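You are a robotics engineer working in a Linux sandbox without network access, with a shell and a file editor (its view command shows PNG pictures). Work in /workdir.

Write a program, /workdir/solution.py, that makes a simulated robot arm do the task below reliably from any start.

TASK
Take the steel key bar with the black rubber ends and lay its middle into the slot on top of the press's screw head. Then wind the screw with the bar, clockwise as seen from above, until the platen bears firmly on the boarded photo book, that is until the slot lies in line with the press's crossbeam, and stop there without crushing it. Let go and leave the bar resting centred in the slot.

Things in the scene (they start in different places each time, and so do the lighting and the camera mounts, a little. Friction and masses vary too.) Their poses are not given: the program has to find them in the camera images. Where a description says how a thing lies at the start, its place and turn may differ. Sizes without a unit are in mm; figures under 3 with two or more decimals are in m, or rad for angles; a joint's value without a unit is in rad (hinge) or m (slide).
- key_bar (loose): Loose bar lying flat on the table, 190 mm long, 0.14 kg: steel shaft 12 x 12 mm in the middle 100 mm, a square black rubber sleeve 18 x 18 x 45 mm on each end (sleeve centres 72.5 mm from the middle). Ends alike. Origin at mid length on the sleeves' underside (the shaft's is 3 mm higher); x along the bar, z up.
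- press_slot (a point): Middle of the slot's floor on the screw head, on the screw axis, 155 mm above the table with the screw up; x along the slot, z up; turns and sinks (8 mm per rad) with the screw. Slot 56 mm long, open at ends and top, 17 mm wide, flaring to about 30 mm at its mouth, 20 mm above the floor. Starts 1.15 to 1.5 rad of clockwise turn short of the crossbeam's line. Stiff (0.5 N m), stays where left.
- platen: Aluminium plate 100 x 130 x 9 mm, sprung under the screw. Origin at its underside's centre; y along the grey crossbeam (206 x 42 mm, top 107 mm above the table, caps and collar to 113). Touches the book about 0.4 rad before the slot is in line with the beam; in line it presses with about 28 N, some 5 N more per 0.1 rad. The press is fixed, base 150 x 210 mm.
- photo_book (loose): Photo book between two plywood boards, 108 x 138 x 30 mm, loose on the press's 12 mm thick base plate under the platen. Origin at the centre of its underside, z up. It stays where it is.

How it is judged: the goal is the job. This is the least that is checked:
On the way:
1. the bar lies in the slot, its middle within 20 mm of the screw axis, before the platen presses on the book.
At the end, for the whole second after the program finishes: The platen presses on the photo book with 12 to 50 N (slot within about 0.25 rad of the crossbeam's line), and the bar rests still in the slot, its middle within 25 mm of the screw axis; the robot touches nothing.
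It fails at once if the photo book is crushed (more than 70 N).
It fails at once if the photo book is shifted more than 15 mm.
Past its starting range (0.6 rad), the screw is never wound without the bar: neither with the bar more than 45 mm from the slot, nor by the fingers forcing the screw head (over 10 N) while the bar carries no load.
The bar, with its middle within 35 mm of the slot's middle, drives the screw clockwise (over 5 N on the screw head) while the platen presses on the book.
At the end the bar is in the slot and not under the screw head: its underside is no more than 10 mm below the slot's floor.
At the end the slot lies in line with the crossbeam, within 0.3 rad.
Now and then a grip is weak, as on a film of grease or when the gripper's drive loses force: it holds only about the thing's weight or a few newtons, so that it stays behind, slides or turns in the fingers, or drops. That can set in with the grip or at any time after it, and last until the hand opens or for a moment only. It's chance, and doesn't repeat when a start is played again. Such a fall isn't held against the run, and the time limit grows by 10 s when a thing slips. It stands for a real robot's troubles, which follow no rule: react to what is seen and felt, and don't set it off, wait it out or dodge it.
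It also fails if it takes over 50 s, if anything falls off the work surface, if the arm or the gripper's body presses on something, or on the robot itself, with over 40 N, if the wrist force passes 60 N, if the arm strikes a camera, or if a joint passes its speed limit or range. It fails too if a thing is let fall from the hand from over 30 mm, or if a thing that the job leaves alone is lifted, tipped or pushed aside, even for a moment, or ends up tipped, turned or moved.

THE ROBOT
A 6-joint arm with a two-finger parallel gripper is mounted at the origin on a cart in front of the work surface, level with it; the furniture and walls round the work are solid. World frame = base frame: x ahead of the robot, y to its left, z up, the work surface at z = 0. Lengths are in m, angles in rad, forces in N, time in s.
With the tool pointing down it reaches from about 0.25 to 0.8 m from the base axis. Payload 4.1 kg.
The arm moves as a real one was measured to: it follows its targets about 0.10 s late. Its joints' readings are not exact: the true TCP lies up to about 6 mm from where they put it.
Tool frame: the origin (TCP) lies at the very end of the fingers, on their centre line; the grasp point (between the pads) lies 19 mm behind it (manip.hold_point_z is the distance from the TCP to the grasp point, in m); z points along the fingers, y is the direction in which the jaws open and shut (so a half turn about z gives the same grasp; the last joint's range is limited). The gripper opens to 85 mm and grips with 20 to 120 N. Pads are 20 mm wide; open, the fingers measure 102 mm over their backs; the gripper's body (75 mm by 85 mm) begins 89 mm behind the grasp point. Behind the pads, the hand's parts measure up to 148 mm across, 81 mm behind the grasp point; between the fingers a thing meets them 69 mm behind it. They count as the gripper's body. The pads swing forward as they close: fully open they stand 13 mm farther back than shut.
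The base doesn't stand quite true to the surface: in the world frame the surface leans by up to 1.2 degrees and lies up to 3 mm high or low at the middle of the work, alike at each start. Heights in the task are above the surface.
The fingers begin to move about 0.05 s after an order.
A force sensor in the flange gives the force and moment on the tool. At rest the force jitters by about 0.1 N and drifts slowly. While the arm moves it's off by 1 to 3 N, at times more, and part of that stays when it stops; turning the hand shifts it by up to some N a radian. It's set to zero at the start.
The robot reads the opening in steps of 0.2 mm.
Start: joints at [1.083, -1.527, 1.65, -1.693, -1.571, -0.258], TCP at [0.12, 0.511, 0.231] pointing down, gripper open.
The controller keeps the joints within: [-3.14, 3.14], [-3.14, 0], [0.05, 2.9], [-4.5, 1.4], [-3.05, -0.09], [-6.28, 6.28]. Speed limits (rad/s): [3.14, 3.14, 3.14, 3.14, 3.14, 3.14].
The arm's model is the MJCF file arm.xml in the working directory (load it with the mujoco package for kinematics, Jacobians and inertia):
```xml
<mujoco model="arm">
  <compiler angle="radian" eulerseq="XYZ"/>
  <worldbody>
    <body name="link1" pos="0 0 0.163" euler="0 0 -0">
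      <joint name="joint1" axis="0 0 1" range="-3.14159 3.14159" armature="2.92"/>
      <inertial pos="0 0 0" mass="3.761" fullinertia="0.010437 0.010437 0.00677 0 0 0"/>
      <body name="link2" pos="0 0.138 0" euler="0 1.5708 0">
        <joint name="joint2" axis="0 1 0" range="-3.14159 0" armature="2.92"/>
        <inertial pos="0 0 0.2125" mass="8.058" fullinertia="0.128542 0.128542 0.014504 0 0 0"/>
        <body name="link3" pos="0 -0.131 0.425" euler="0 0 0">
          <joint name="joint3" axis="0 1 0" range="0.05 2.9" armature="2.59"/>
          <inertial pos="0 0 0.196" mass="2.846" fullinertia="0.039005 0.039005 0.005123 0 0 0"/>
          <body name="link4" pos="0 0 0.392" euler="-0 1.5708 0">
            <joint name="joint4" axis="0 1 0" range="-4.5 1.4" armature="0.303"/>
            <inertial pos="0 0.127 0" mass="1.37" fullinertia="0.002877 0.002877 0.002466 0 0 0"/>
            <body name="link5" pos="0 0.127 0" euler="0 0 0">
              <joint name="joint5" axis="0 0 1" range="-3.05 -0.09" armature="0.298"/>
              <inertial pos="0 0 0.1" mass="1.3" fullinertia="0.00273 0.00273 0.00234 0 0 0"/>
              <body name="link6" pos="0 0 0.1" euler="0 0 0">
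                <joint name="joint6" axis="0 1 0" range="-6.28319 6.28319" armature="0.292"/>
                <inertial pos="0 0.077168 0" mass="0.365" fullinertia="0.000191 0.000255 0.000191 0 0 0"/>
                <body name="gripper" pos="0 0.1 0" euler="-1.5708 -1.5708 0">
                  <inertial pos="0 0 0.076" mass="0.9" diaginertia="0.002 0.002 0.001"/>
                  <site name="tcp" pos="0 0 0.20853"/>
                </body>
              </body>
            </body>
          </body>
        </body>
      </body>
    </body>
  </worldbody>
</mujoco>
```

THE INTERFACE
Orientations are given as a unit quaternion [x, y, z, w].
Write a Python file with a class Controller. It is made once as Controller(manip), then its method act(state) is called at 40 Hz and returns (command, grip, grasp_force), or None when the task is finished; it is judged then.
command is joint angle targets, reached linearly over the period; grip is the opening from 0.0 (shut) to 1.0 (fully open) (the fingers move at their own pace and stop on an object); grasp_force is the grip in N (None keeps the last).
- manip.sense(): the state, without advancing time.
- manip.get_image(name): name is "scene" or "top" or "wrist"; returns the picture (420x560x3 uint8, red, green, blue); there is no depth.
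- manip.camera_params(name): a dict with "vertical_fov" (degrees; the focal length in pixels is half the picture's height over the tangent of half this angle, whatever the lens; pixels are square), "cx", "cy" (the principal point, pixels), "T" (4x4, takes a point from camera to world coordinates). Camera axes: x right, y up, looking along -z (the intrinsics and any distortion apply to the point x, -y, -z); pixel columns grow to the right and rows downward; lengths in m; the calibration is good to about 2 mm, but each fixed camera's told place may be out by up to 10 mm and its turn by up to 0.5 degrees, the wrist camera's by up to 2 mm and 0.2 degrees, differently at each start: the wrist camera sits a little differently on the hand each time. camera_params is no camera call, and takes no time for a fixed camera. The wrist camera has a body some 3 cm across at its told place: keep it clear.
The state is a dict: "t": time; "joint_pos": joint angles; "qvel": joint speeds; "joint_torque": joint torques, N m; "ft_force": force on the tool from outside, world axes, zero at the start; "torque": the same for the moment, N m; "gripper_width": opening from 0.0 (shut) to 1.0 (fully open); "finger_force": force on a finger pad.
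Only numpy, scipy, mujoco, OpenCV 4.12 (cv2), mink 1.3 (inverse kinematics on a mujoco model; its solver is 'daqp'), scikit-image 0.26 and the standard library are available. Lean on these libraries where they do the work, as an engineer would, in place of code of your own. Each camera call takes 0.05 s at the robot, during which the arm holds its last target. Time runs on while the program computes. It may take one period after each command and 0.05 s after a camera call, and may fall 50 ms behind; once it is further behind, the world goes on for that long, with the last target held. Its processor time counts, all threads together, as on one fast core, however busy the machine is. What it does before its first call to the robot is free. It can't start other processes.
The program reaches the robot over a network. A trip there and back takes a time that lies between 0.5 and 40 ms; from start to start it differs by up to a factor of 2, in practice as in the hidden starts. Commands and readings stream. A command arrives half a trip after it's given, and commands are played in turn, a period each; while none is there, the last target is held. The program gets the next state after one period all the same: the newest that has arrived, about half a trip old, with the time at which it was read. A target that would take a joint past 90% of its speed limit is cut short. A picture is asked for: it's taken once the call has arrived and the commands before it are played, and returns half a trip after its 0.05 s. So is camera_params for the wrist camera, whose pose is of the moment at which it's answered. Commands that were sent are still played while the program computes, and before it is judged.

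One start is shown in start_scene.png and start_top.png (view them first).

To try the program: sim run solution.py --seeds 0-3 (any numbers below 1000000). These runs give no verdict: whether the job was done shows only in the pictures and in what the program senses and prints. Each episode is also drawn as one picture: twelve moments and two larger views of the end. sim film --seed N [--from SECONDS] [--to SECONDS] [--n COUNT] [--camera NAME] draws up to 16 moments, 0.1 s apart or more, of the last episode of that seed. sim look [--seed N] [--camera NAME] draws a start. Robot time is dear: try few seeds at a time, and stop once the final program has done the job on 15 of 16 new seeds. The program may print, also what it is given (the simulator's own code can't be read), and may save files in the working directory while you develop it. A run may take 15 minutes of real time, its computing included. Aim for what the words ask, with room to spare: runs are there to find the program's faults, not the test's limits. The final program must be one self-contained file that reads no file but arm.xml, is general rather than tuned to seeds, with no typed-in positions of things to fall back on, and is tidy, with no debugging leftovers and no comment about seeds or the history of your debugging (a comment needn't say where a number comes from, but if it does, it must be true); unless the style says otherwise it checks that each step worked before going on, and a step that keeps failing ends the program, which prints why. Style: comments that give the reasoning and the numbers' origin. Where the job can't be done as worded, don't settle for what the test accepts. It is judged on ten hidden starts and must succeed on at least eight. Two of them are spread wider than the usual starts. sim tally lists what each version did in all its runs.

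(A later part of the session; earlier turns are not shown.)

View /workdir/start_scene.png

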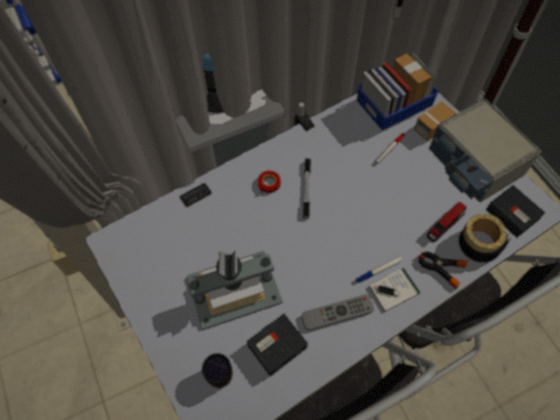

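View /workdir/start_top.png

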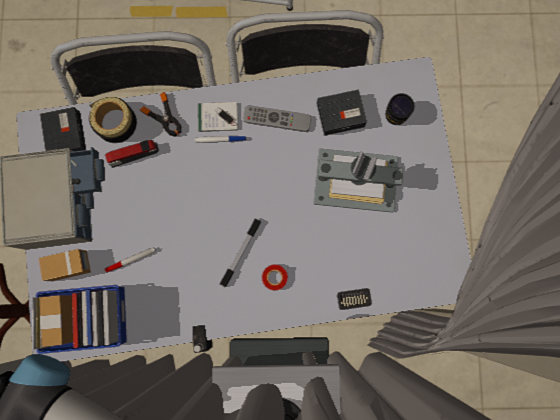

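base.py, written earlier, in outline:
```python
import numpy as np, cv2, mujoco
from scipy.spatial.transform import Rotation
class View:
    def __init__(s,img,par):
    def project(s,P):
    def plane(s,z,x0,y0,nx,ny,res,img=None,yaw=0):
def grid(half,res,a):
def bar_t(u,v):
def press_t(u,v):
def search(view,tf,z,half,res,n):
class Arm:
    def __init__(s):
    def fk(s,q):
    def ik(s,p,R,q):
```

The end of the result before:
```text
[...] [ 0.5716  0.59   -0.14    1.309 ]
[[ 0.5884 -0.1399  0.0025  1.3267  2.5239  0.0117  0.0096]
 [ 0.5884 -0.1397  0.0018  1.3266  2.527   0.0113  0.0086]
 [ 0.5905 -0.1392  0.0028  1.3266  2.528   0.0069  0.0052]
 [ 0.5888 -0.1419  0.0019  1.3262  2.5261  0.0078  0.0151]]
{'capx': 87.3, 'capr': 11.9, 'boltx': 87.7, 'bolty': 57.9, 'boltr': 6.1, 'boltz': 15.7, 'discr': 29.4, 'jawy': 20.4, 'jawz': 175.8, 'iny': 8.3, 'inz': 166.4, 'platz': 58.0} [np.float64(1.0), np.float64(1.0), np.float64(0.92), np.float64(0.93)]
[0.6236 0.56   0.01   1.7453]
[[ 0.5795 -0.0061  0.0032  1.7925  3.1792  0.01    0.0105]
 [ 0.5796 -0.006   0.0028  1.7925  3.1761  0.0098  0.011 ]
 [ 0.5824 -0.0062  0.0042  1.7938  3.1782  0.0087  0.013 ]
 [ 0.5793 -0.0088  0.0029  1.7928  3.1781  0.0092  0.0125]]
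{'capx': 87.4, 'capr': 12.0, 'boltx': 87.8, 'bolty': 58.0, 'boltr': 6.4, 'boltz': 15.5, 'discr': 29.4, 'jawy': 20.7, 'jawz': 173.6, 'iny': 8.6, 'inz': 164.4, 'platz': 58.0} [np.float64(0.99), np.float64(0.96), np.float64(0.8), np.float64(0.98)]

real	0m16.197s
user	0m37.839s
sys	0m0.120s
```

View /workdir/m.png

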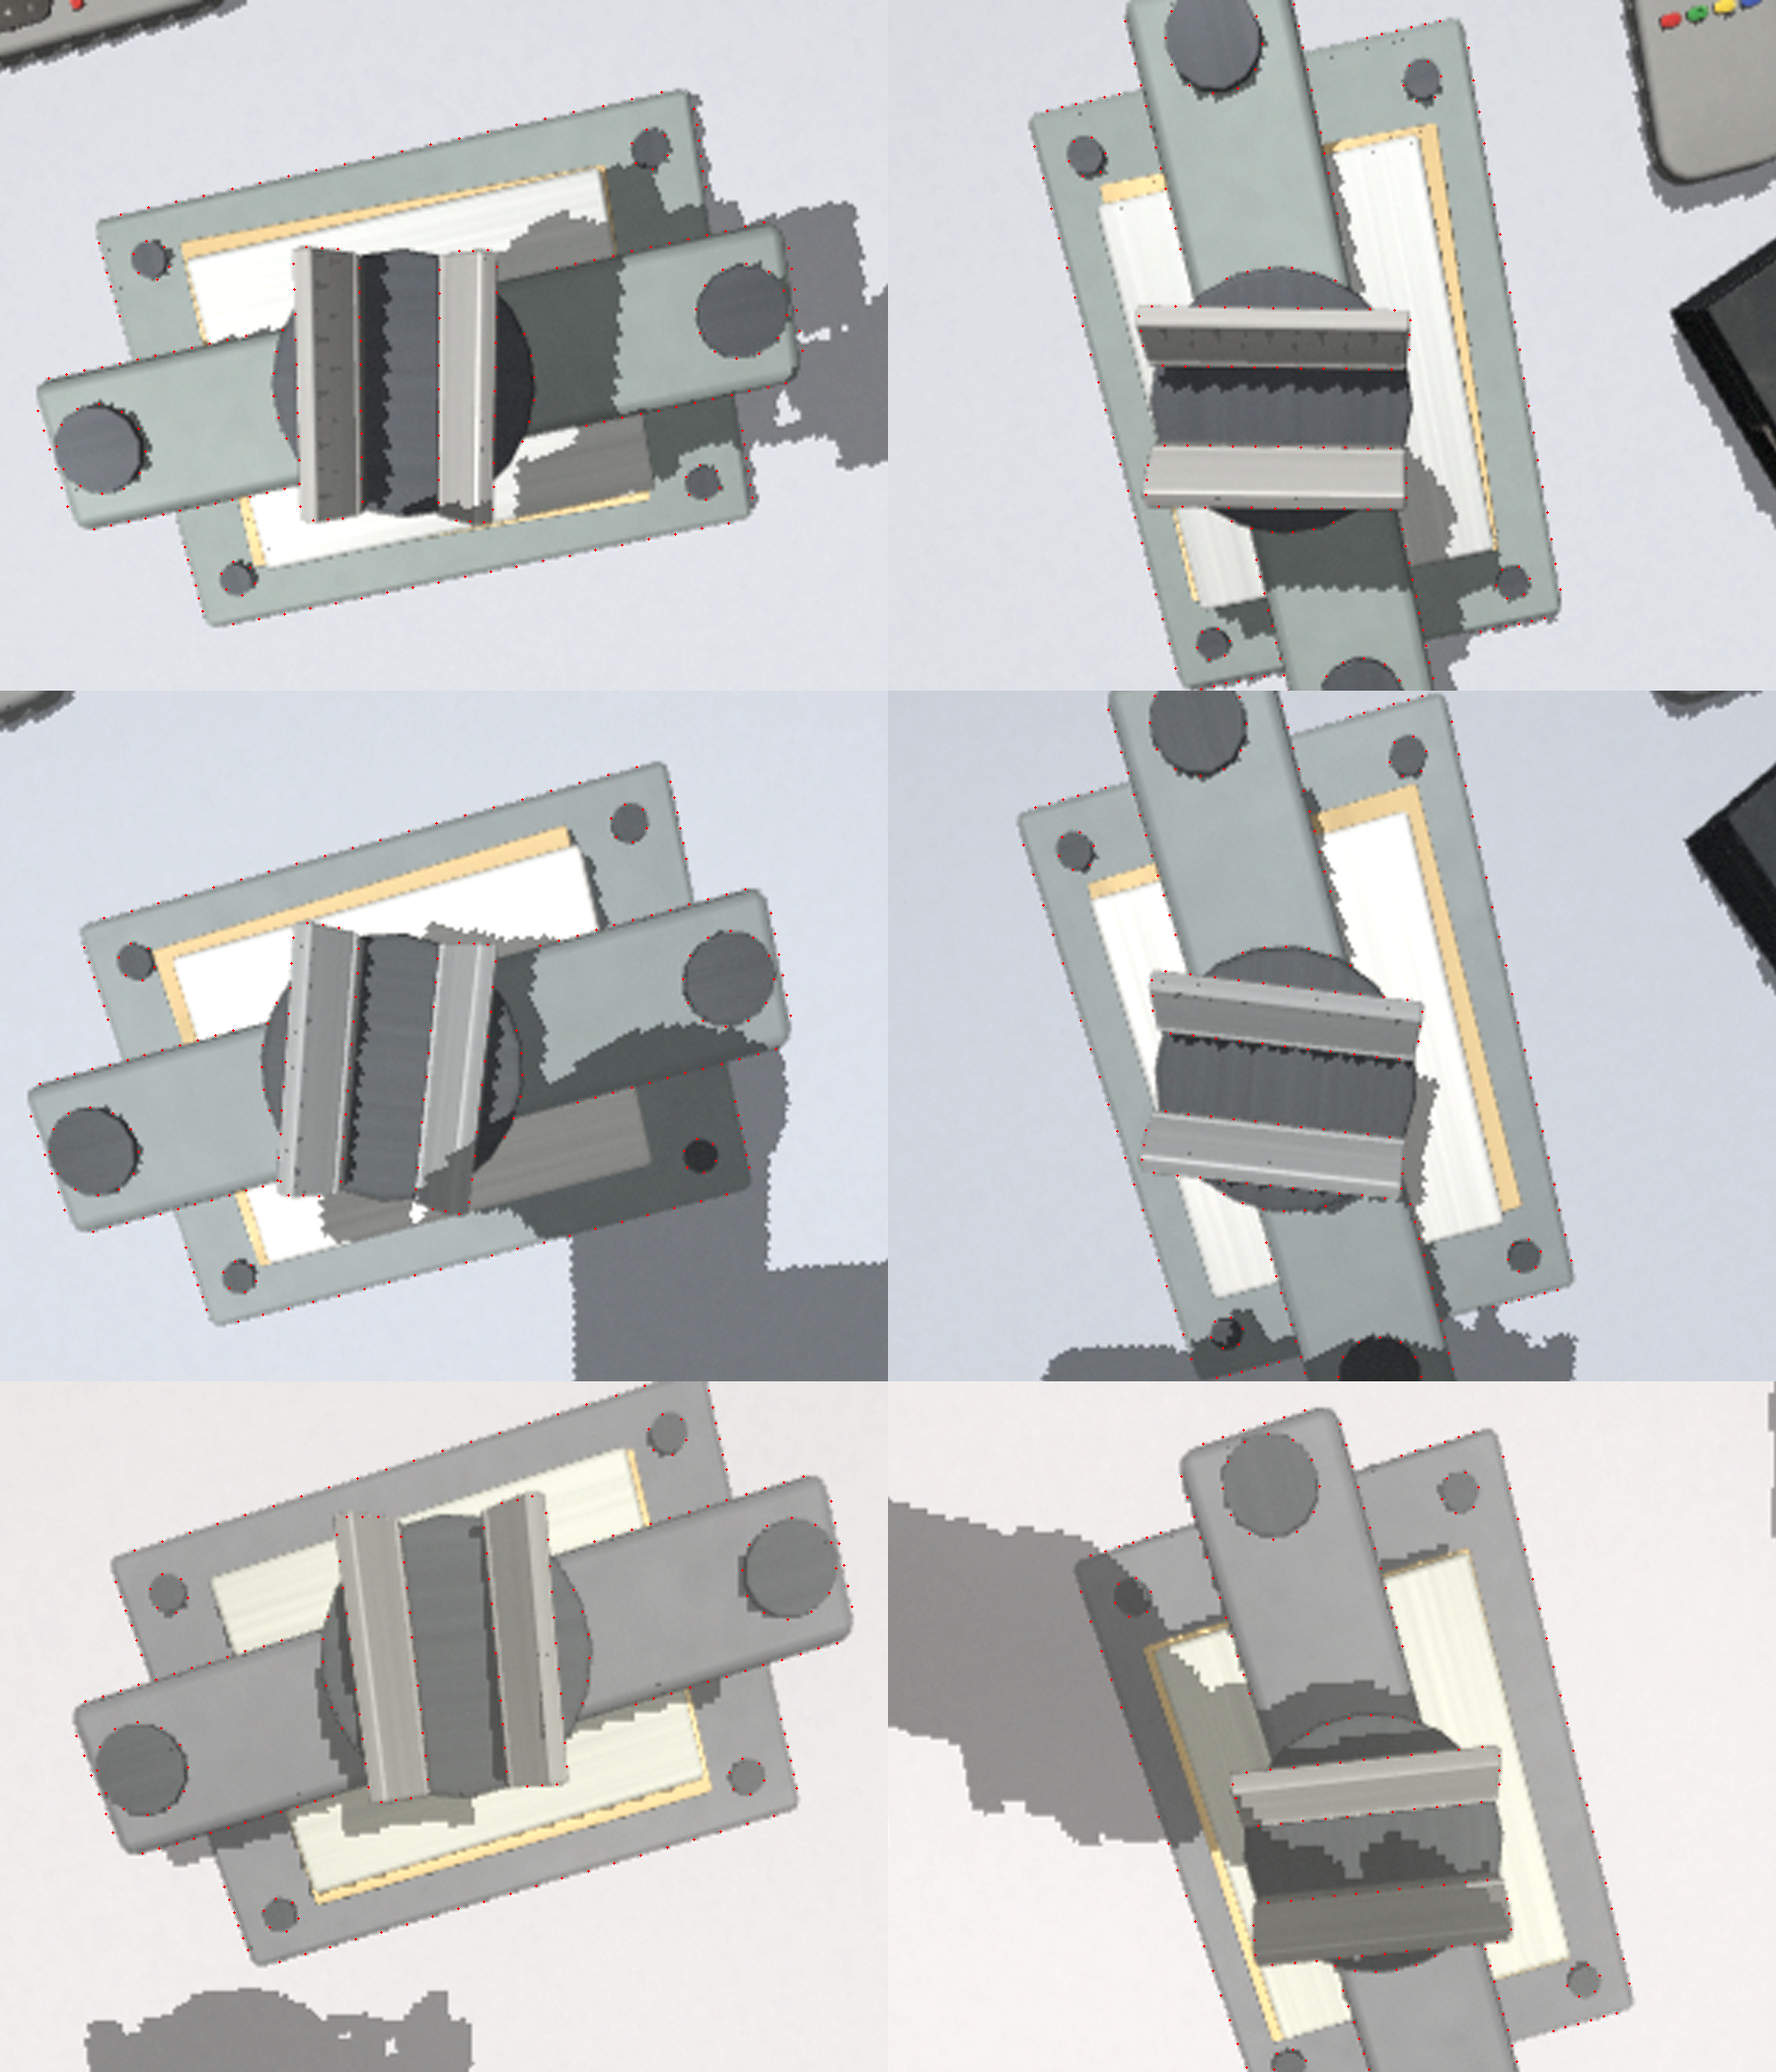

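```bash
cd /workdir; python -c "import matplotlib" ; cat > plot.py <<'E'
import numpy as np,cv2
def plot(t,series,out='m.png',W=1500,H=210):
    rows=[]
    for name,Y in series:
        Y=np.array(Y).reshape(len(t),-1); im=np.full((H,W,3),255,np.uint8); lo,hi=Y.min(),Y.max(); hi=max(hi,lo+1e-6)
        X=(60+(np.array(t)-t[0])/(t[-1]-t[0])*(W-70))
        for s in range(int(t[0])+1,int(t[-1])+1):
            x=int(60+(s-t[0])/(t[-1]-t[0])*(W-70)); cv2.line(im,(x,0),(x,H),(225,)*3); cv2.putText(im,str(s),(x,H-2),0,.35,(0,0,0))
        for v in np.linspace(lo,hi,5):
            y=int(H-15-(v-lo)/(hi-lo)*(H-30)); cv2.line(im,(60,y),(W,y),(225,)*3); cv2.putText(im,'%.3g'%v,(0,y),0,.4,(0,0,0))
        for k in range(Y.shape[1]):
            cv2.polylines(im,[np.c_[X,H-15-(Y[:,k]-lo)/(hi-lo)*(H-30)].astype(np.int32)],False,[(0,0,255),(0,160,0),(255,0,0),(0,0,0)][k%4],1)
        cv2.putText(im,name,(70,12),0,.5,(0,0,0)); rows.append(im)
    cv2.imwrite(out,np.vstack(rows))
def plog(log,t0=0,t1=99,out='m.png'):
    from base import Arm
    A=Arm(); log=[s for s in log if t0<=s['t']<=t1]; K=[A.fk(s['joint_pos']) for s in log]
    plot([s['t'] for s in log],[('pos',[k[0] for k in K]),('F tool',[k[1].T@s['ft_force'] for k,s in zip(K,log)]),('M tool',[k[1].T@s['torque'] for k,s in zip(K,log)]),('width mm',[s['gripper_width']*85 for s in log]),('finger',[s['finger_force'] for s in log])],out)
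E
python -c "
from plot import *
import pickle
plog(pickle.load(open('data/w_552_590.pkl','rb'))[1])"
```

View /workdir/m.png

```text
Traceback (most recent call last):
  File "<string>", line 1, in <module>
    import matplotlib
ModuleNotFoundError: No module named 'matplotlib'
```

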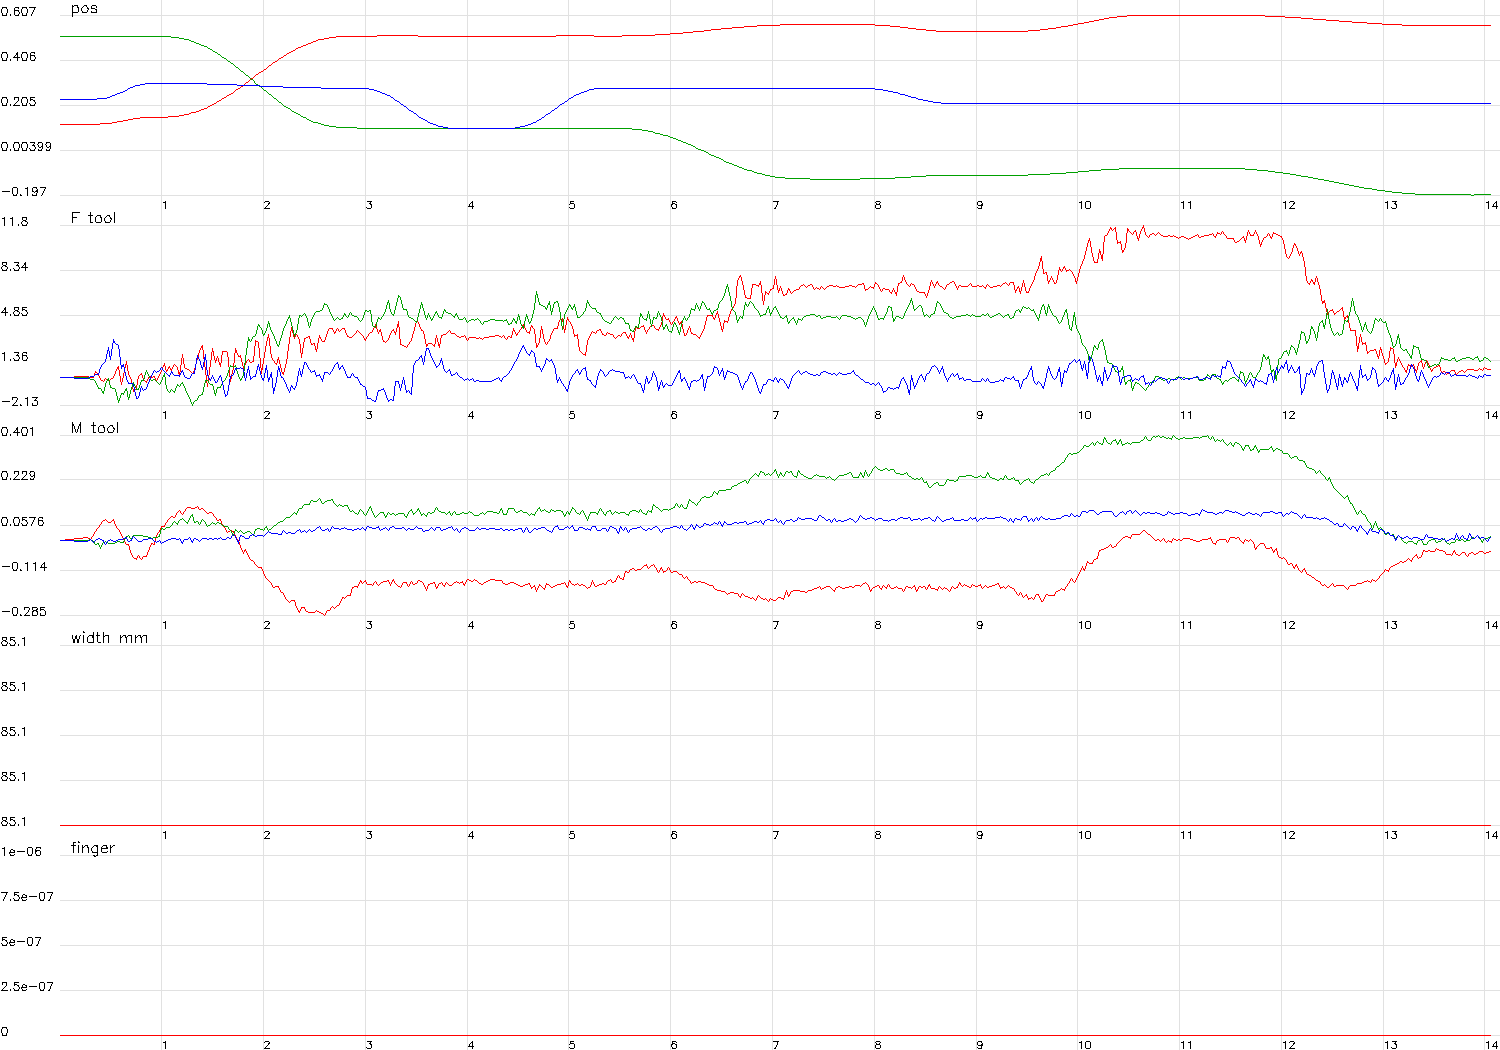

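```bash
cd /workdir; cat > part_vision.py <<'E'
"""Lay the key bar into the press's slot and wind the screw until the slot lines up with the beam.

The top camera finds the press and the bar roughly. The wrist camera measures them by fitting
models of their edges. The bar is held by one sleeve, because fingers on its middle would not fit
the slot, and it points along the tool's x axis, which puts its middle under the wrist camera.
Every step is checked by sight or touch; a bar that slips is laid down or found again and regripped.

Units are m, rad, N and s. A pose, of the hand or of the bar, is [x, y, z, yaw, pitch]; a positive
pitch lowers its x axis. Sizes are the task's unless they are marked as measured.
"""
from collections import deque
from itertools import combinations

import cv2
import mink
import mujoco
import numpy as np
from scipy.optimize import least_squares
from scipy.spatial.transform import Rotation

cv2.setNumThreads(1)  # all threads' time counts against the robot's clock

DT = 0.025
UP = np.array([0.0, 0.0, 1.0])

BAR_HALF = 0.095
SLEEVE_START, SLEEVE_CENTRE = 0.050, 0.0725  # from the bar's middle
SLEEVE_HALF, SHAFT_HALF = 0.009, 0.006       # half the sides of their square sections
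SLOT_FLOOR, SLOT_DEPTH = 0.155, 0.020
SLOT_PLAY = 0.09        # the bar's free turn either way: (17 - 12) mm over the slot's 56 mm
SCREW_LEAD = 0.008      # per rad
FULL_TURN = 1.5         # the most the slot can be short of the beam: the screw is then up


def wrap(angle, period=2 * np.pi):
    return (angle + period / 2) % period - period / 2


def rotation(yaw, pitch=0.0):
    c, s, cp, sp = np.cos(yaw), np.sin(yaw), np.cos(pitch), np.sin(pitch)
    return np.array([[c * cp, -s, c * sp], [s * cp, c, s * sp], [-sp, 0.0, cp]])


def axes(pose):
    """Columns: along the bar, to its left, and up (for the hand: back along the fingers)."""
    return rotation(pose[3], pose[4])


def shifted(pose, along=0.0, left=0.0, up=0.0):
    """The pose moved along its own axes."""
    return np.r_[pose[:3] + axes(pose) @ [along, left, up], pose[3:]]


def at_height(pose, z):
    return np.r_[pose[:2], z, pose[3:]]


# ---------------------------------------------------------------------------------- edge models
# An edge model has one row per sample: point (3), tangent (3), outward direction (3), and a flag
# that is 1 where the outer side is known to be the brighter one.

def line(a, b, outward, dark_inside=0, step=0.005):
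    a, b = np.array(a, float), np.array(b, float)
    length = np.linalg.norm(b - a)
    n = max(2, round(length / step))
    points = a + (np.arange(n)[:, None] + 0.5) / n * (b - a)
    return np.c_[points, np.tile(np.r_[(b - a) / length, outward, dark_inside], (n, 1))]


def arc(centre, radius, n, middle=0.0, span=2 * np.pi, dark_inside=0):
    angle = middle + ((np.arange(n) + 0.5) / n - 0.5) * span
    outward = np.c_[np.cos(angle), np.sin(angle), np.zeros(n)]
    return np.c_[centre + radius * outward, np.cross(UP, outward), outward, np.full(n, dark_inside)]


def placed(edges, turn, origin):
    return np.hstack([edges[:, :3] @ turn.T + origin, edges[:, 3:6] @ turn.T,
                      edges[:, 6:9] @ turn.T, edges[:, 9:]])


def frame_model():
    """Beam, base, caps and bolts, x along the beam. Caps and bolts: measured in wrist pictures."""
    parts = []
    for a in (-1, 1):
        parts += [arc((a * 0.0873, 0, 0.113), 0.012, 12, dark_inside=1),
                  line((a * 0.103, -0.016, 0.107), (a * 0.103, 0.016, 0.107), (a, 0, 0)),
                  line((-0.1, a * 0.075, 0.012), (0.1, a * 0.075, 0.012), (0, a, 0), 1, 0.01)]
        for b in (-1, 1):
            parts += [line((a * 0.04, b * 0.021, 0.107), (a * 0.1, b * 0.021, 0.107), (0, b, 0)),
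                      line((a * 0.105, b * 0.04, 0.012), (a * 0.105, b * 0.07, 0.012), (a, 0, 0), 1),
                      arc((a * 0.0877, b * 0.058, 0.016), 0.0063, 6, dark_inside=1)]
    return np.vstack(parts)


def head_model():
    """Disc and jaws, from the middle of the slot's floor. Measured in wrist pictures."""
    parts = []
    for a in (-1, 1):
        parts += [arc((0, 0, 0), 0.0295, 6, a * np.pi / 2, 1.0),
                  line((-0.027, a * 0.0205, 0.020), (0.027, a * 0.0205, 0.020), (0, a, 0), 0, 0.003),
                  line((-0.027, a * 0.0085, 0.011), (0.027, a * 0.0085, 0.011), (0, a, 0), 1, 0.003)]
        for b in (-1, 1):
            parts.append(line((a * 0.028, b * 0.011, 0.014), (a * 0.028, b * 0.02, 0.020),
                              (a, 0, 0), 0, 0.003))
    return np.vstack(parts)


def bar_model():
    """The upper edges, from the middle of the bar's axis, and for each the height of the edge
    that shows in its place when the camera can see the face below it."""
    parts, lower = [], []
    h, s = SLEEVE_HALF, SHAFT_HALF
    for a in (-1, 1):
        end, start = a * BAR_HALF, a * SLEEVE_START
        for edge, z in [
                (line((end, -s, h), (end, s, h), (a, 0, 0), 1, 0.003), -h),
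                (line((start, -0.004, h), (start, 0.004, h), (-a, 0, 0), 1, 0.002), s),
                (line((0.053, a * h, h), (0.092, a * h, h), (0, a, 0), 1), -h),
                (line((-0.053, a * h, h), (-0.092, a * h, h), (0, a, 0), 1), -h),
                (line((-0.046, a * s, s), (0.046, a * s, s), (0, a, 0), 0, 0.009), -s)]:
            parts.append(edge)
            lower += [z] * len(edge)
    return np.vstack(parts), np.array(lower)


FRAME, HEAD = frame_model(), head_model()
BAR, BAR_LOWER = bar_model()


# A press is [x, y, z of its foot, beam's yaw, slot's yaw, lean about x, lean about y].

def turn_left(press):
    """The clockwise turn that brings the slot into line with the beam."""
    return press[4] - press[3]


def slot_floor(press):
    return SLOT_FLOOR - SCREW_LEAD * (FULL_TURN - turn_left(press))


def lean(press):
    return Rotation.from_rotvec([press[5], press[6], 0.0]).as_matrix()


def seat(press):
    """The pose of a bar that lies centred in the slot."""
    return np.r_[press[:3] + lean(press) @ UP * (slot_floor(press) + SHAFT_HALF), press[4], 0.0]


def table_height(press, point):
    return press[2] + press[5] * (point[1] - press[1]) - press[6] * (point[0] - press[0])


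def frame_edges(press, view):
    return placed(FRAME, lean(press) @ rotation(press[3]), press[:3])


def head_edges(press, view):
    tilt = lean(press)
    return placed(HEAD, tilt @ rotation(press[4]), press[:3] + tilt @ UP * slot_floor(press))


def press_edges(press, view):
    return np.vstack([frame_edges(press, view), head_edges(press, view)])


def bar_edges(bar, view):
    turn = axes(bar)
    camera = (view.origin - bar[:3]) @ turn
    edges = BAR.copy()
    face_seen = ((camera - BAR[:, :3]) * BAR[:, 6:9]).sum(1) > 0
    edges[face_seen, 2] = BAR_LOWER[face_seen]
    return placed(edges, turn, bar[:3])


def held_bar_edges(bar, view):
    """Without the gripped sleeve's sides and end, which the fingers hide."""
    return bar_edges(bar, view)[BAR[:, 0] > -SLEEVE_START - 0.001]


# --------------------------------------------------------------------------------------- vision

class View:
    """A picture and its camera. It works on log brightness, so that an edge is as strong in
    shadow as in light."""

    def __init__(self, image, camera):
        self.image = image
        pose = np.array(camera["T"], float)
        self.turn, self.origin = pose[:3, :3], pose[:3, 3]
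        self.focal = image.shape[0] / 2 / np.tan(np.radians(camera["vertical_fov"]) / 2)
        self.centre = np.array([camera["cx"], camera["cy"]])
        self.grey = np.log(cv2.cvtColor(image, cv2.COLOR_RGB2GRAY).astype(np.float32) + 8)
        self._gradients = {}

    def project(self, points):
        p = (points - self.origin) @ self.turn
        return self.centre + self.focal * p[..., :2] * [1, -1] / -p[..., 2:]

    def ray(self, pixel):
        direction = self.turn @ np.r_[(pixel - self.centre) * [1, -1] / self.focal, -1.0]
        return direction / np.linalg.norm(direction)

    def shows(self, pixels):
        return ((pixels > 3) & (pixels < np.array(self.grey.shape[::-1]) - 4)).all(-1)

    @staticmethod
    def sample(image, pixels):
        return cv2.remap(image, pixels.astype(np.float32), None, cv2.INTER_LINEAR,
                         borderMode=cv2.BORDER_REPLICATE)

    def outline(self, edges):
        """The edges' pixels, with their tangents and outward normals in the picture."""
        pixels = self.project(edges[:, :3])
        tangents = self.project(edges[:, :3] + 1e-3 * edges[:, 3:6]) - pixels
        tangents /= np.linalg.norm(tangents, axis=1, keepdims=True) + 1e-9
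        normals = tangents[:, ::-1] * [-1, 1]
        outward = self.project(edges[:, :3] + 1e-3 * edges[:, 6:9]) - pixels
        normals[(outward * normals).sum(1) < 0] *= -1
        return pixels, tangents, normals

    def score(self, edges, blur, shifts=np.zeros((1, 3))):
        """How well the picture's gradients agree with the edges (0 to 1), for each shift of them.
        Gradients saturate, so that a faint edge counts nearly as much as a shadow's."""
        if blur not in self._gradients:
            soft = cv2.GaussianBlur(self.grey, (0, 0), blur)
            g = np.dstack([cv2.Sobel(soft, -1, 1, 0), cv2.Sobel(soft, -1, 0, 1)]) * (blur / 8)
            self._gradients[blur] = g / np.sqrt((g * g).sum(2, keepdims=True) + 0.02 ** 2)
        normals = self.outline(edges)[2]
        pixels = self.project(edges[:, :3] + shifts[:, None])
        match = (self.sample(self._gradients[blur], pixels) * normals).sum(2)
        match = np.where(edges[:, 9] > 0, match, np.abs(match)) ** 3
        seen = self.shows(pixels)
        return (match * seen).sum(1) / np.maximum(seen.sum(1), 0.7 * len(edges))

    def match(self, edges, reach):
        """Looks up to `reach` pixels across each edge for a step in brightness, favouring near
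        ones. Returns the steps' pixels, the edges' normals, and which of them were found."""
        pixels, tangents, normals = self.outline(edges)
        offsets = np.arange(-reach - 1.5, reach + 1.6, 0.5)
        across = pixels[:, None] + offsets[:, None] * normals[:, None]
        profile = np.mean([self.sample(self.grey, across + k * tangents[:, None])
                           for k in (-1.5, 0, 1.5)], axis=0)
        step = profile[:, 4:] - profile[:, :-4]
        step = np.where(edges[:, 9:] > 0, np.maximum(step, 0), np.abs(step))
        before, here, after, offsets = step[:, :-2], step[:, 1:-1], step[:, 2:], offsets[3:-3]
        peaks = here * ((here >= before) & (here > after))
        best = np.argmax(peaks / (peaks + 0.15) * np.exp(-0.5 * (offsets / reach) ** 2), axis=1)
        i = np.arange(len(best)), best
        bend = np.minimum(before[i] - 2 * here[i] + after[i], -1e-6)
        offset = offsets[best] + 0.25 * np.clip((before[i] - after[i]) / bend, -1, 1)  # parabola's top
        found = (peaks[i] > 0.05) & self.shows(pixels)
        return pixels + offset[:, None] * normals, normals, found


def fit(views, model, guess, spread, reaches=(6, 4, 2)):
    """Fits a model's parameters to the pictures' edges; `spread` says how far each may be from
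    the guess. Also returns the share of the edges in view that have a step within a pixel."""
    guess, spread = np.array(guess, float), np.array(spread)

    def misses(x, matches):
        return np.concatenate([((view.project(model(x, view)[:, :3]) - pixels) * normals).sum(1)[found]
                               for view, (pixels, normals, found) in zip(views, matches)])

    x = guess
    for reach in reaches:
        matches = [view.match(model(x, view), reach) for view in views]
        x = least_squares(lambda x: np.r_[misses(x, matches), (x - guess) / spread], x,
                          loss="soft_l1", f_scale=reach / 6, x_scale=spread, max_nfev=6).x
    close = np.abs(misses(x, [view.match(model(x, view), 2) for view in views])) < 1.0
    in_view = [view.shows(view.project(model(x, view)[:, :3])) for view in views]
    return x, close.sum() / max(np.sum(in_view), 0.5 * np.size(in_view))


def search_frame(view, press, span, step, turns, blur):
    """The best place for the press's frame on a grid round the guess, with its score."""
    grid = np.arange(-span, span + 1e-6, step)
    shifts = np.array([(dx, dy, 0.0) for dx in grid for dy in grid])
    best = (-1.0, press)
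    for turn in turns:
        turned = press + [0, 0, 0, turn, turn, 0, 0]
        scores = view.score(frame_edges(turned, view), blur, shifts)
        if scores.max() > best[0]:
            best = (scores.max(), turned + np.r_[shifts[scores.argmax()], 0, 0, 0, 0])
    return best


def spot_press(view):
    """Finds the press anywhere in the arm's reach. A blurry plan of it is correlated with the
    picture at the beam's height, and the best few places are then told apart by their edges."""
    cell, corner = 0.005, np.array([0.0, -0.8])
    cells = np.stack(np.meshgrid(np.arange(200), np.arange(320), indexing="ij"), -1)
    plan = view.sample(view.grey, view.project(
        np.dstack([corner + cell * cells, np.full(cells.shape[:2], 0.11)])))
    half = 32
    window = cell * (cells[:2 * half + 1, :2 * half + 1] - half)
    yaws = np.arange(24) * np.pi / 24
    scores = []
    for yaw in yaws:
        u, v = np.abs(np.moveaxis(window @ rotation(yaw)[:2, :2], -1, 0))
        shade = np.select(  # caps, head, beam, platen, base; the table is 1
            [np.hypot(u - 0.087, v) < 0.012, np.hypot(u, v) < 0.03, (u < 0.103) & (v < 0.021),
             (u < 0.062) & (v < 0.048), (u < 0.1) & (v < 0.07)], [0.2, 0.4, 0.7, 1.0, 0.7], 1.0)
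        mask = (u < 0.125) & (v < 0.095)
        scores.append(np.nan_to_num(cv2.matchTemplate(
            plan, shade.astype(np.float32), cv2.TM_CCOEFF_NORMED, mask=mask.astype(np.float32)),
            posinf=0.0))
    scores = np.array(scores)
    candidates = []
    for _ in range(6):
        k, i, j = np.unravel_index(scores.argmax(), scores.shape)
        scores[:, max(i - 5, 0):i + 6, max(j - 5, 0):j + 6] = -1
        guess = np.r_[corner + cell * (np.array([i, j]) + half), 0, yaws[k], yaws[k], 0, 0]
        candidates.append(search_frame(view, guess, 0.028, 0.004, np.arange(-5, 6) * 0.05, 1.0))
    return max(candidates, key=lambda c: c[0])


def measure_press(view, guess, rough):
    """The press in a wrist picture, with the fit's quality. A `rough` guess is the top camera's."""
    if rough:
        guess = search_frame(view, guess, 0.032, 0.004, np.arange(-4, 5) * 0.035, 2.0)[1]
        guess = fit([view], frame_edges, guess, [0.01, 0.01, 0.005, 0.05, 1, 0.01, 0.01])[0]
    turns = [np.r_[guess[:4], guess[3] + left, guess[5:]] for left in np.arange(-0.5, 1.8, 0.03)]
    guess = max(turns, key=lambda press: view.score(head_edges(press, view), 1.5)[0])
    press = fit([view], press_edges, guess, [0.003, 0.003, 0.002, 0.01, 0.05, 0.003, 0.003], (4, 3, 2))[0]
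    return press, fit([view], head_edges, press, [1e-4, 1e-4, 1e-4, 1e-4, 1e-3, 1e-4, 1e-4], ())[1]


def dark_spots(view):
    """Rays to patches about a sleeve's size that are darker than their surroundings."""
    width = 2 * SLEEVE_HALF * view.focal / view.origin[2]  # in pixels, of a sleeve on the table
    size = int(2.6 * width) | 1
    depth = cv2.morphologyEx(view.grey, cv2.MORPH_BLACKHAT, np.ones((size, size), np.uint8))
    size = int(0.5 * width) | 1
    depth = cv2.morphologyEx(depth, cv2.MORPH_OPEN, np.ones((size, size), np.uint8))
    spots = []
    for level in (1.3, 1.0, 0.8, 0.6, 0.4):  # some level parts the rubber from a shadow beside it
        _, _, stats, centres = cv2.connectedComponentsWithStats((depth > level).astype(np.uint8))
        for area, centre in zip(stats[1:, cv2.CC_STAT_AREA], centres[1:]):
            if 1 < area / width ** 2 < 9 and all(np.hypot(*(centre - s)) > 0.25 * width for s in spots):
                spots.append(centre)
    return [view.ray(spot) for spot in spots]


def bars_through(view, ray_a, ray_b, table):
    """Poses of a bar with a sleeve on each ray: lying level, or with one end on the table."""
    gap = 2 * SLEEVE_CENTRE
    down_a, down_b = ray_a / -ray_a[2], ray_b / -ray_b[2]
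    drop = gap / np.linalg.norm(down_a - down_b)
    floor = view.origin[2] - table - SLEEVE_HALF
    ends = []
    if abs(drop / floor - 1) < 0.06:
        ends.append((down_a * floor, down_b * floor))
    elif 0 < floor - drop < SLOT_FLOOR + 2 * SLOT_DEPTH:
        ends.append((down_a * drop, down_b * drop))
    for low, ray in ((down_a * floor, ray_b), (down_b * floor, ray_a)):
        square = (low @ ray) ** 2 - low @ low + gap ** 2
        if square > 0:
            high = ray * (low @ ray - np.sqrt(square))
            if 0.02 < high[2] - low[2] < 0.9 * gap:
                ends.append((low, high))
    return [np.r_[view.origin + (a + b) / 2, np.arctan2(*(b - a)[1::-1]), np.arcsin((a - b)[2] / gap)]
            for a, b in ends]


def spot_bar(view, table):
    """Finds the bar anywhere in a picture by pairing dark spots. Returns its pose and score."""
    poses = [pose for a, b in combinations(dark_spots(view), 2) for pose in bars_through(view, a, b, table)
             if 0.2 < np.hypot(*pose[:2]) < 0.9]
    poses.sort(key=lambda pose: -view.score(bar_edges(pose, view), 1.5)[0])
    best = (None, 0.0)
    for pose in poses[:4]:
        pose = fit([view], bar_edges, pose, [0.01, 0.01, 0.004, 0.1, 0.03], (4, 2))[0]
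        score = view.score(bar_edges(pose, view), 0.8)[0]
        if score > best[1]:
            best = (pose, score)
    return best
E
cat > t4.py <<'E'
from part_vision import *
import pickle,glob,time
np.set_printoptions(precision=3,suppress=True,linewidth=160)
p=pickle.load(open(glob.glob('data/p_0*')[0],'rb'))
for i in range(3,15):
    v=View(cv2.imread(f'pics/look_{i}.png')[...,::-1].copy(),p['top'][1])
    t=time.process_time(); b=spot_bar(v,0); t1=time.process_time(); r=spot_press(v)
    print(i,b,r,len(dark_spots(v)),round(t1-t,2),round(time.process_time()-t1,2))
for f in sorted(glob.glob('data/w_*')):
    sh,_=pickle.load(open(f,'rb'))
    v=View(*sh[0][2:4]); r=spot_press(v); print(r,spot_bar(v,0))
    for x in sh[2:-1]:
        v=View(*x[2:4]); t=time.process_time()
        print(x[0],spot_bar(v,0.003),round(time.process_time()-t,2)); t=time.process_time()
        if x[0]!='bar': print('    ',measure_press(v,r[1],True),round(time.process_time()-t,2))
E
python t4.py
```

```text
3 (array([ 0.444,  0.158,  0.007, -0.267,  0.002]), np.float64(0.723601264697701)) (np.float64(0.6584839198842243), array([ 0.594, -0.104,  0.   ,  1.39 ,  1.39 ,  0.   ,  0.   ])) 92 0.15 0.47
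4 (array([ 0.277,  0.358,  0.067, -2.754, -0.898]), np.float64(0.7894041076460122)) (np.float64(0.7323421245782512), array([ 0.489, -0.179,  0.   ,  1.621,  1.621,  0.   ,  0.   ])) 85 0.15 0.47
5 (array([ 0.588,  0.199,  0.008, -1.816,  0.   ]), np.float64(0.7588114979861575)) (np.float64(0.6141933499295994), array([ 0.57, -0.07,  0.  ,  1.39,  1.39,  0.  ,  0.  ])) 88 0.14 0.47
6 (array([ 0.488,  0.166, -0.002,  2.903, -0.005]), np.float64(0.7977835609530693)) (np.float64(0.6179018440081048), array([ 0.5 , -0.01,  0.  ,  1.44,  1.44,  0.  ,  0.  ])) 96 0.15 0.48
7 (array([ 0.458,  0.095,  0.024,  2.384, -0.224]), np.float64(0.7685442426152531)) (np.float64(0.614339481384303), array([ 0.509, -0.125,  0.   ,  1.49 ,  1.49 ,  0.   ,  0.   ])) 78 0.12 0.47
8 (array([ 0.578,  0.211,  0.028, -0.238, -0.265]), np.float64(0.8782730732935338)) (np.float64(0.6758154435099363), array([ 0.539, -0.085,  0.   ,  1.44 ,  1.44 ,  0.   ,  0.   ])) 103 0.17 0.47
9 (array([ 0.43 ,  0.211,  0.039,  0.488, -0.42 ]), np.float64(0.7728691719390992)) (np.float64(0.6295608795764492), array([0.529, 0.005, 0.   , 1.702, 1.702, 0.   , 0.   ])) 90 0.14 0.48
10 (array([ 0.549,  0.112,  0.006, -1.864, -0.005]), np.float64(0.6808325827241665)) (np.float64(0.6528829867118052), array([ 0.562, -0.189,  0.   ,  1.702,  1.702,  0.   ,  0.   ])) 86 0.15 0.47
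11 (array([ 0.626,  0.182,  0.002,  1.942, -0.001]), np.float64(0.8960992996386933)) (np.float64(0.6699581073633019), array([ 0.509, -0.04 ,  0.   ,  1.39 ,  1.39 ,  0.   ,  0.   ])) 73 0.12 0.46
12 (array([ 0.602,  0.195,  0.008,  1.947, -0.006]), np.float64(0.6909062472836299)) (np.float64(0.6715490057338512), array([ 0.473, -0.04 ,  0.   ,  1.309,  1.309,  0.   ,  0.   ])) 82 0.13 0.47
13 (array([0.58 , 0.32 , 0.007, 1.751, 0.002]), np.float64(0.7953597737353872)) (np.float64(0.6195997251536923), array([ 0.593, -0.064,  0.   ,  1.34 ,  1.34 ,  0.   ,  0.   ])) 91 0.16 0.5
14 (array([0.597, 0.129, 0.008, 2.079, 0.001]), np.float64(0.7453175593548618)) (np.float64(0.674827799790861), array([ 0.559, -0.179,  0.   ,  1.44 ,  1.44 ,  0.   ,  0.   ])) 75 0.13 0.48
(np.float64(0.6536967542694303), array([ 0.623, -0.105,  0.   ,  1.34 ,  1.34 ,  0.   ,  0.   ])) (array([0.472, 0.171, 0.009, 2.909, 0.003]), np.float64(0.8375456993418022))
bar (array([ 0.46 ,  0.163,  0.015,  2.91 , -0.02 ]), np.float64(0.7970289931263342)) 0.05
press0 (array([ 0.425, -0.113,  0.074, -0.182, -0.966]), np.float64(0.46669828070102537)) 0.07
     (array([ 0.611, -0.108,  0.003,  1.361,  2.704,  0.003,  0.012]), np.float64(0.94)) 0.1
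press1 (array([ 0.493, -0.115,  0.055, -0.181, -0.002]), np.float64(0.3690146248810138)) 0.07
     (array([ 0.611, -0.108,  0.002,  1.361,  2.714,  0.004,  0.012]), np.float64(0.99)) 0.1
press2 (array([ 0.739, -0.188,  0.055,  2.104, -0.784]), np.float64(0.5033350632760166)) 0.08
     (array([ 0.613, -0.105,  0.003,  1.362,  2.711,  0.006,  0.011]), np.float64(0.95)) 0.1
press3 (array([ 0.614, -0.285,  0.076,  1.427, -1.073]), np.float64(0.4677757837970227)) 0.08
     (array([ 0.613, -0.109,  0.002,  1.362,  2.712,  0.005,  0.011]), np.float64(0.92)) 0.1
(np.float64(0.6811388503361298), array([ 0.598, -0.14 ,  0.   ,  1.309,  1.309,  0.   ,  0.   ])) (array([ 0.289,  0.377,  0.059, -0.225, -0.767]), np.float64(0.6854456860336468))
bar (array([ 0.544,  0.108,  0.014, -2.939, -0.009]), np.float64(0.8273825329655038)) 0.05
press0 (array([ 0.542,  0.113,  0.012, -2.931, -0.014]), np.float64(0.7076010199618652)) 0.05
     (array([ 0.588, -0.14 ,  0.003,  1.327,  2.525,  0.011,  0.01 ]), np.float64(0.98)) 0.09
press1 (array([ 0.578, -0.093,  0.067,  0.819, -0.85 ]), np.float64(0.2697418001912819)) 0.05
     (array([ 0.588, -0.14 ,  0.002,  1.327,  2.527,  0.01 ,  0.009]), np.float64(0.93)) 0.1
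press2 (array([ 0.545,  0.112,  0.012,  0.194, -0.007]), np.float64(0.7580610029770045)) 0.07
     (array([ 0.591, -0.139,  0.003,  1.327,  2.53 ,  0.007,  0.006]), np.float64(0.78)) 0.1
press3 (array([ 0.601, -0.336,  0.041,  1.482, -0.454]), np.float64(0.3791278235689042)) 0.06
     (array([ 0.589, -0.142,  0.002,  1.326,  2.527,  0.008,  0.014]), np.float64(0.96)) 0.1
(np.float64(0.7030756512687625), array([0.576, 0.009, 0.   , 1.783, 1.783, 0.   , 0.   ])) (array([0.592, 0.239, 0.008, 3.037, 0.003]), np.float64(0.8981576037900214))
bar (array([ 0.597,  0.224,  0.018, -0.103, -0.   ]), np.float64(0.8206728408670747)) 0.06
press0 (array([ 0.596,  0.225,  0.013, -0.103,  0.009]), np.float64(0.9486304789520057)) 0.06
     (array([ 0.58 , -0.006,  0.004,  1.792,  3.178,  0.01 ,  0.011]), np.float64(0.98)) 0.1
press1 (array([ 0.596,  0.226,  0.013,  3.034, -0.005]), np.float64(0.9482781389759937)) 0.05
     (array([ 0.58 , -0.006,  0.003,  1.792,  3.177,  0.009,  0.011]), np.float64(0.93)) 0.1
press2 (array([ 0.464,  0.162,  0.081, -1.134, -1.069]), np.float64(0.45315113912701904)) 0.07
     (array([ 0.582, -0.006,  0.005,  1.794,  3.177,  0.008,  0.012]), np.float64(0.98)) 0.1
press3 (array([ 0.346, -0.157,  0.066,  0.662, -0.777]), np.float64(0.4470552927556802)) 0.05
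     (array([ 0.579, -0.009,  0.003,  1.793,  3.177,  0.008,  0.012]), np.float64(0.97)) 0.09
```

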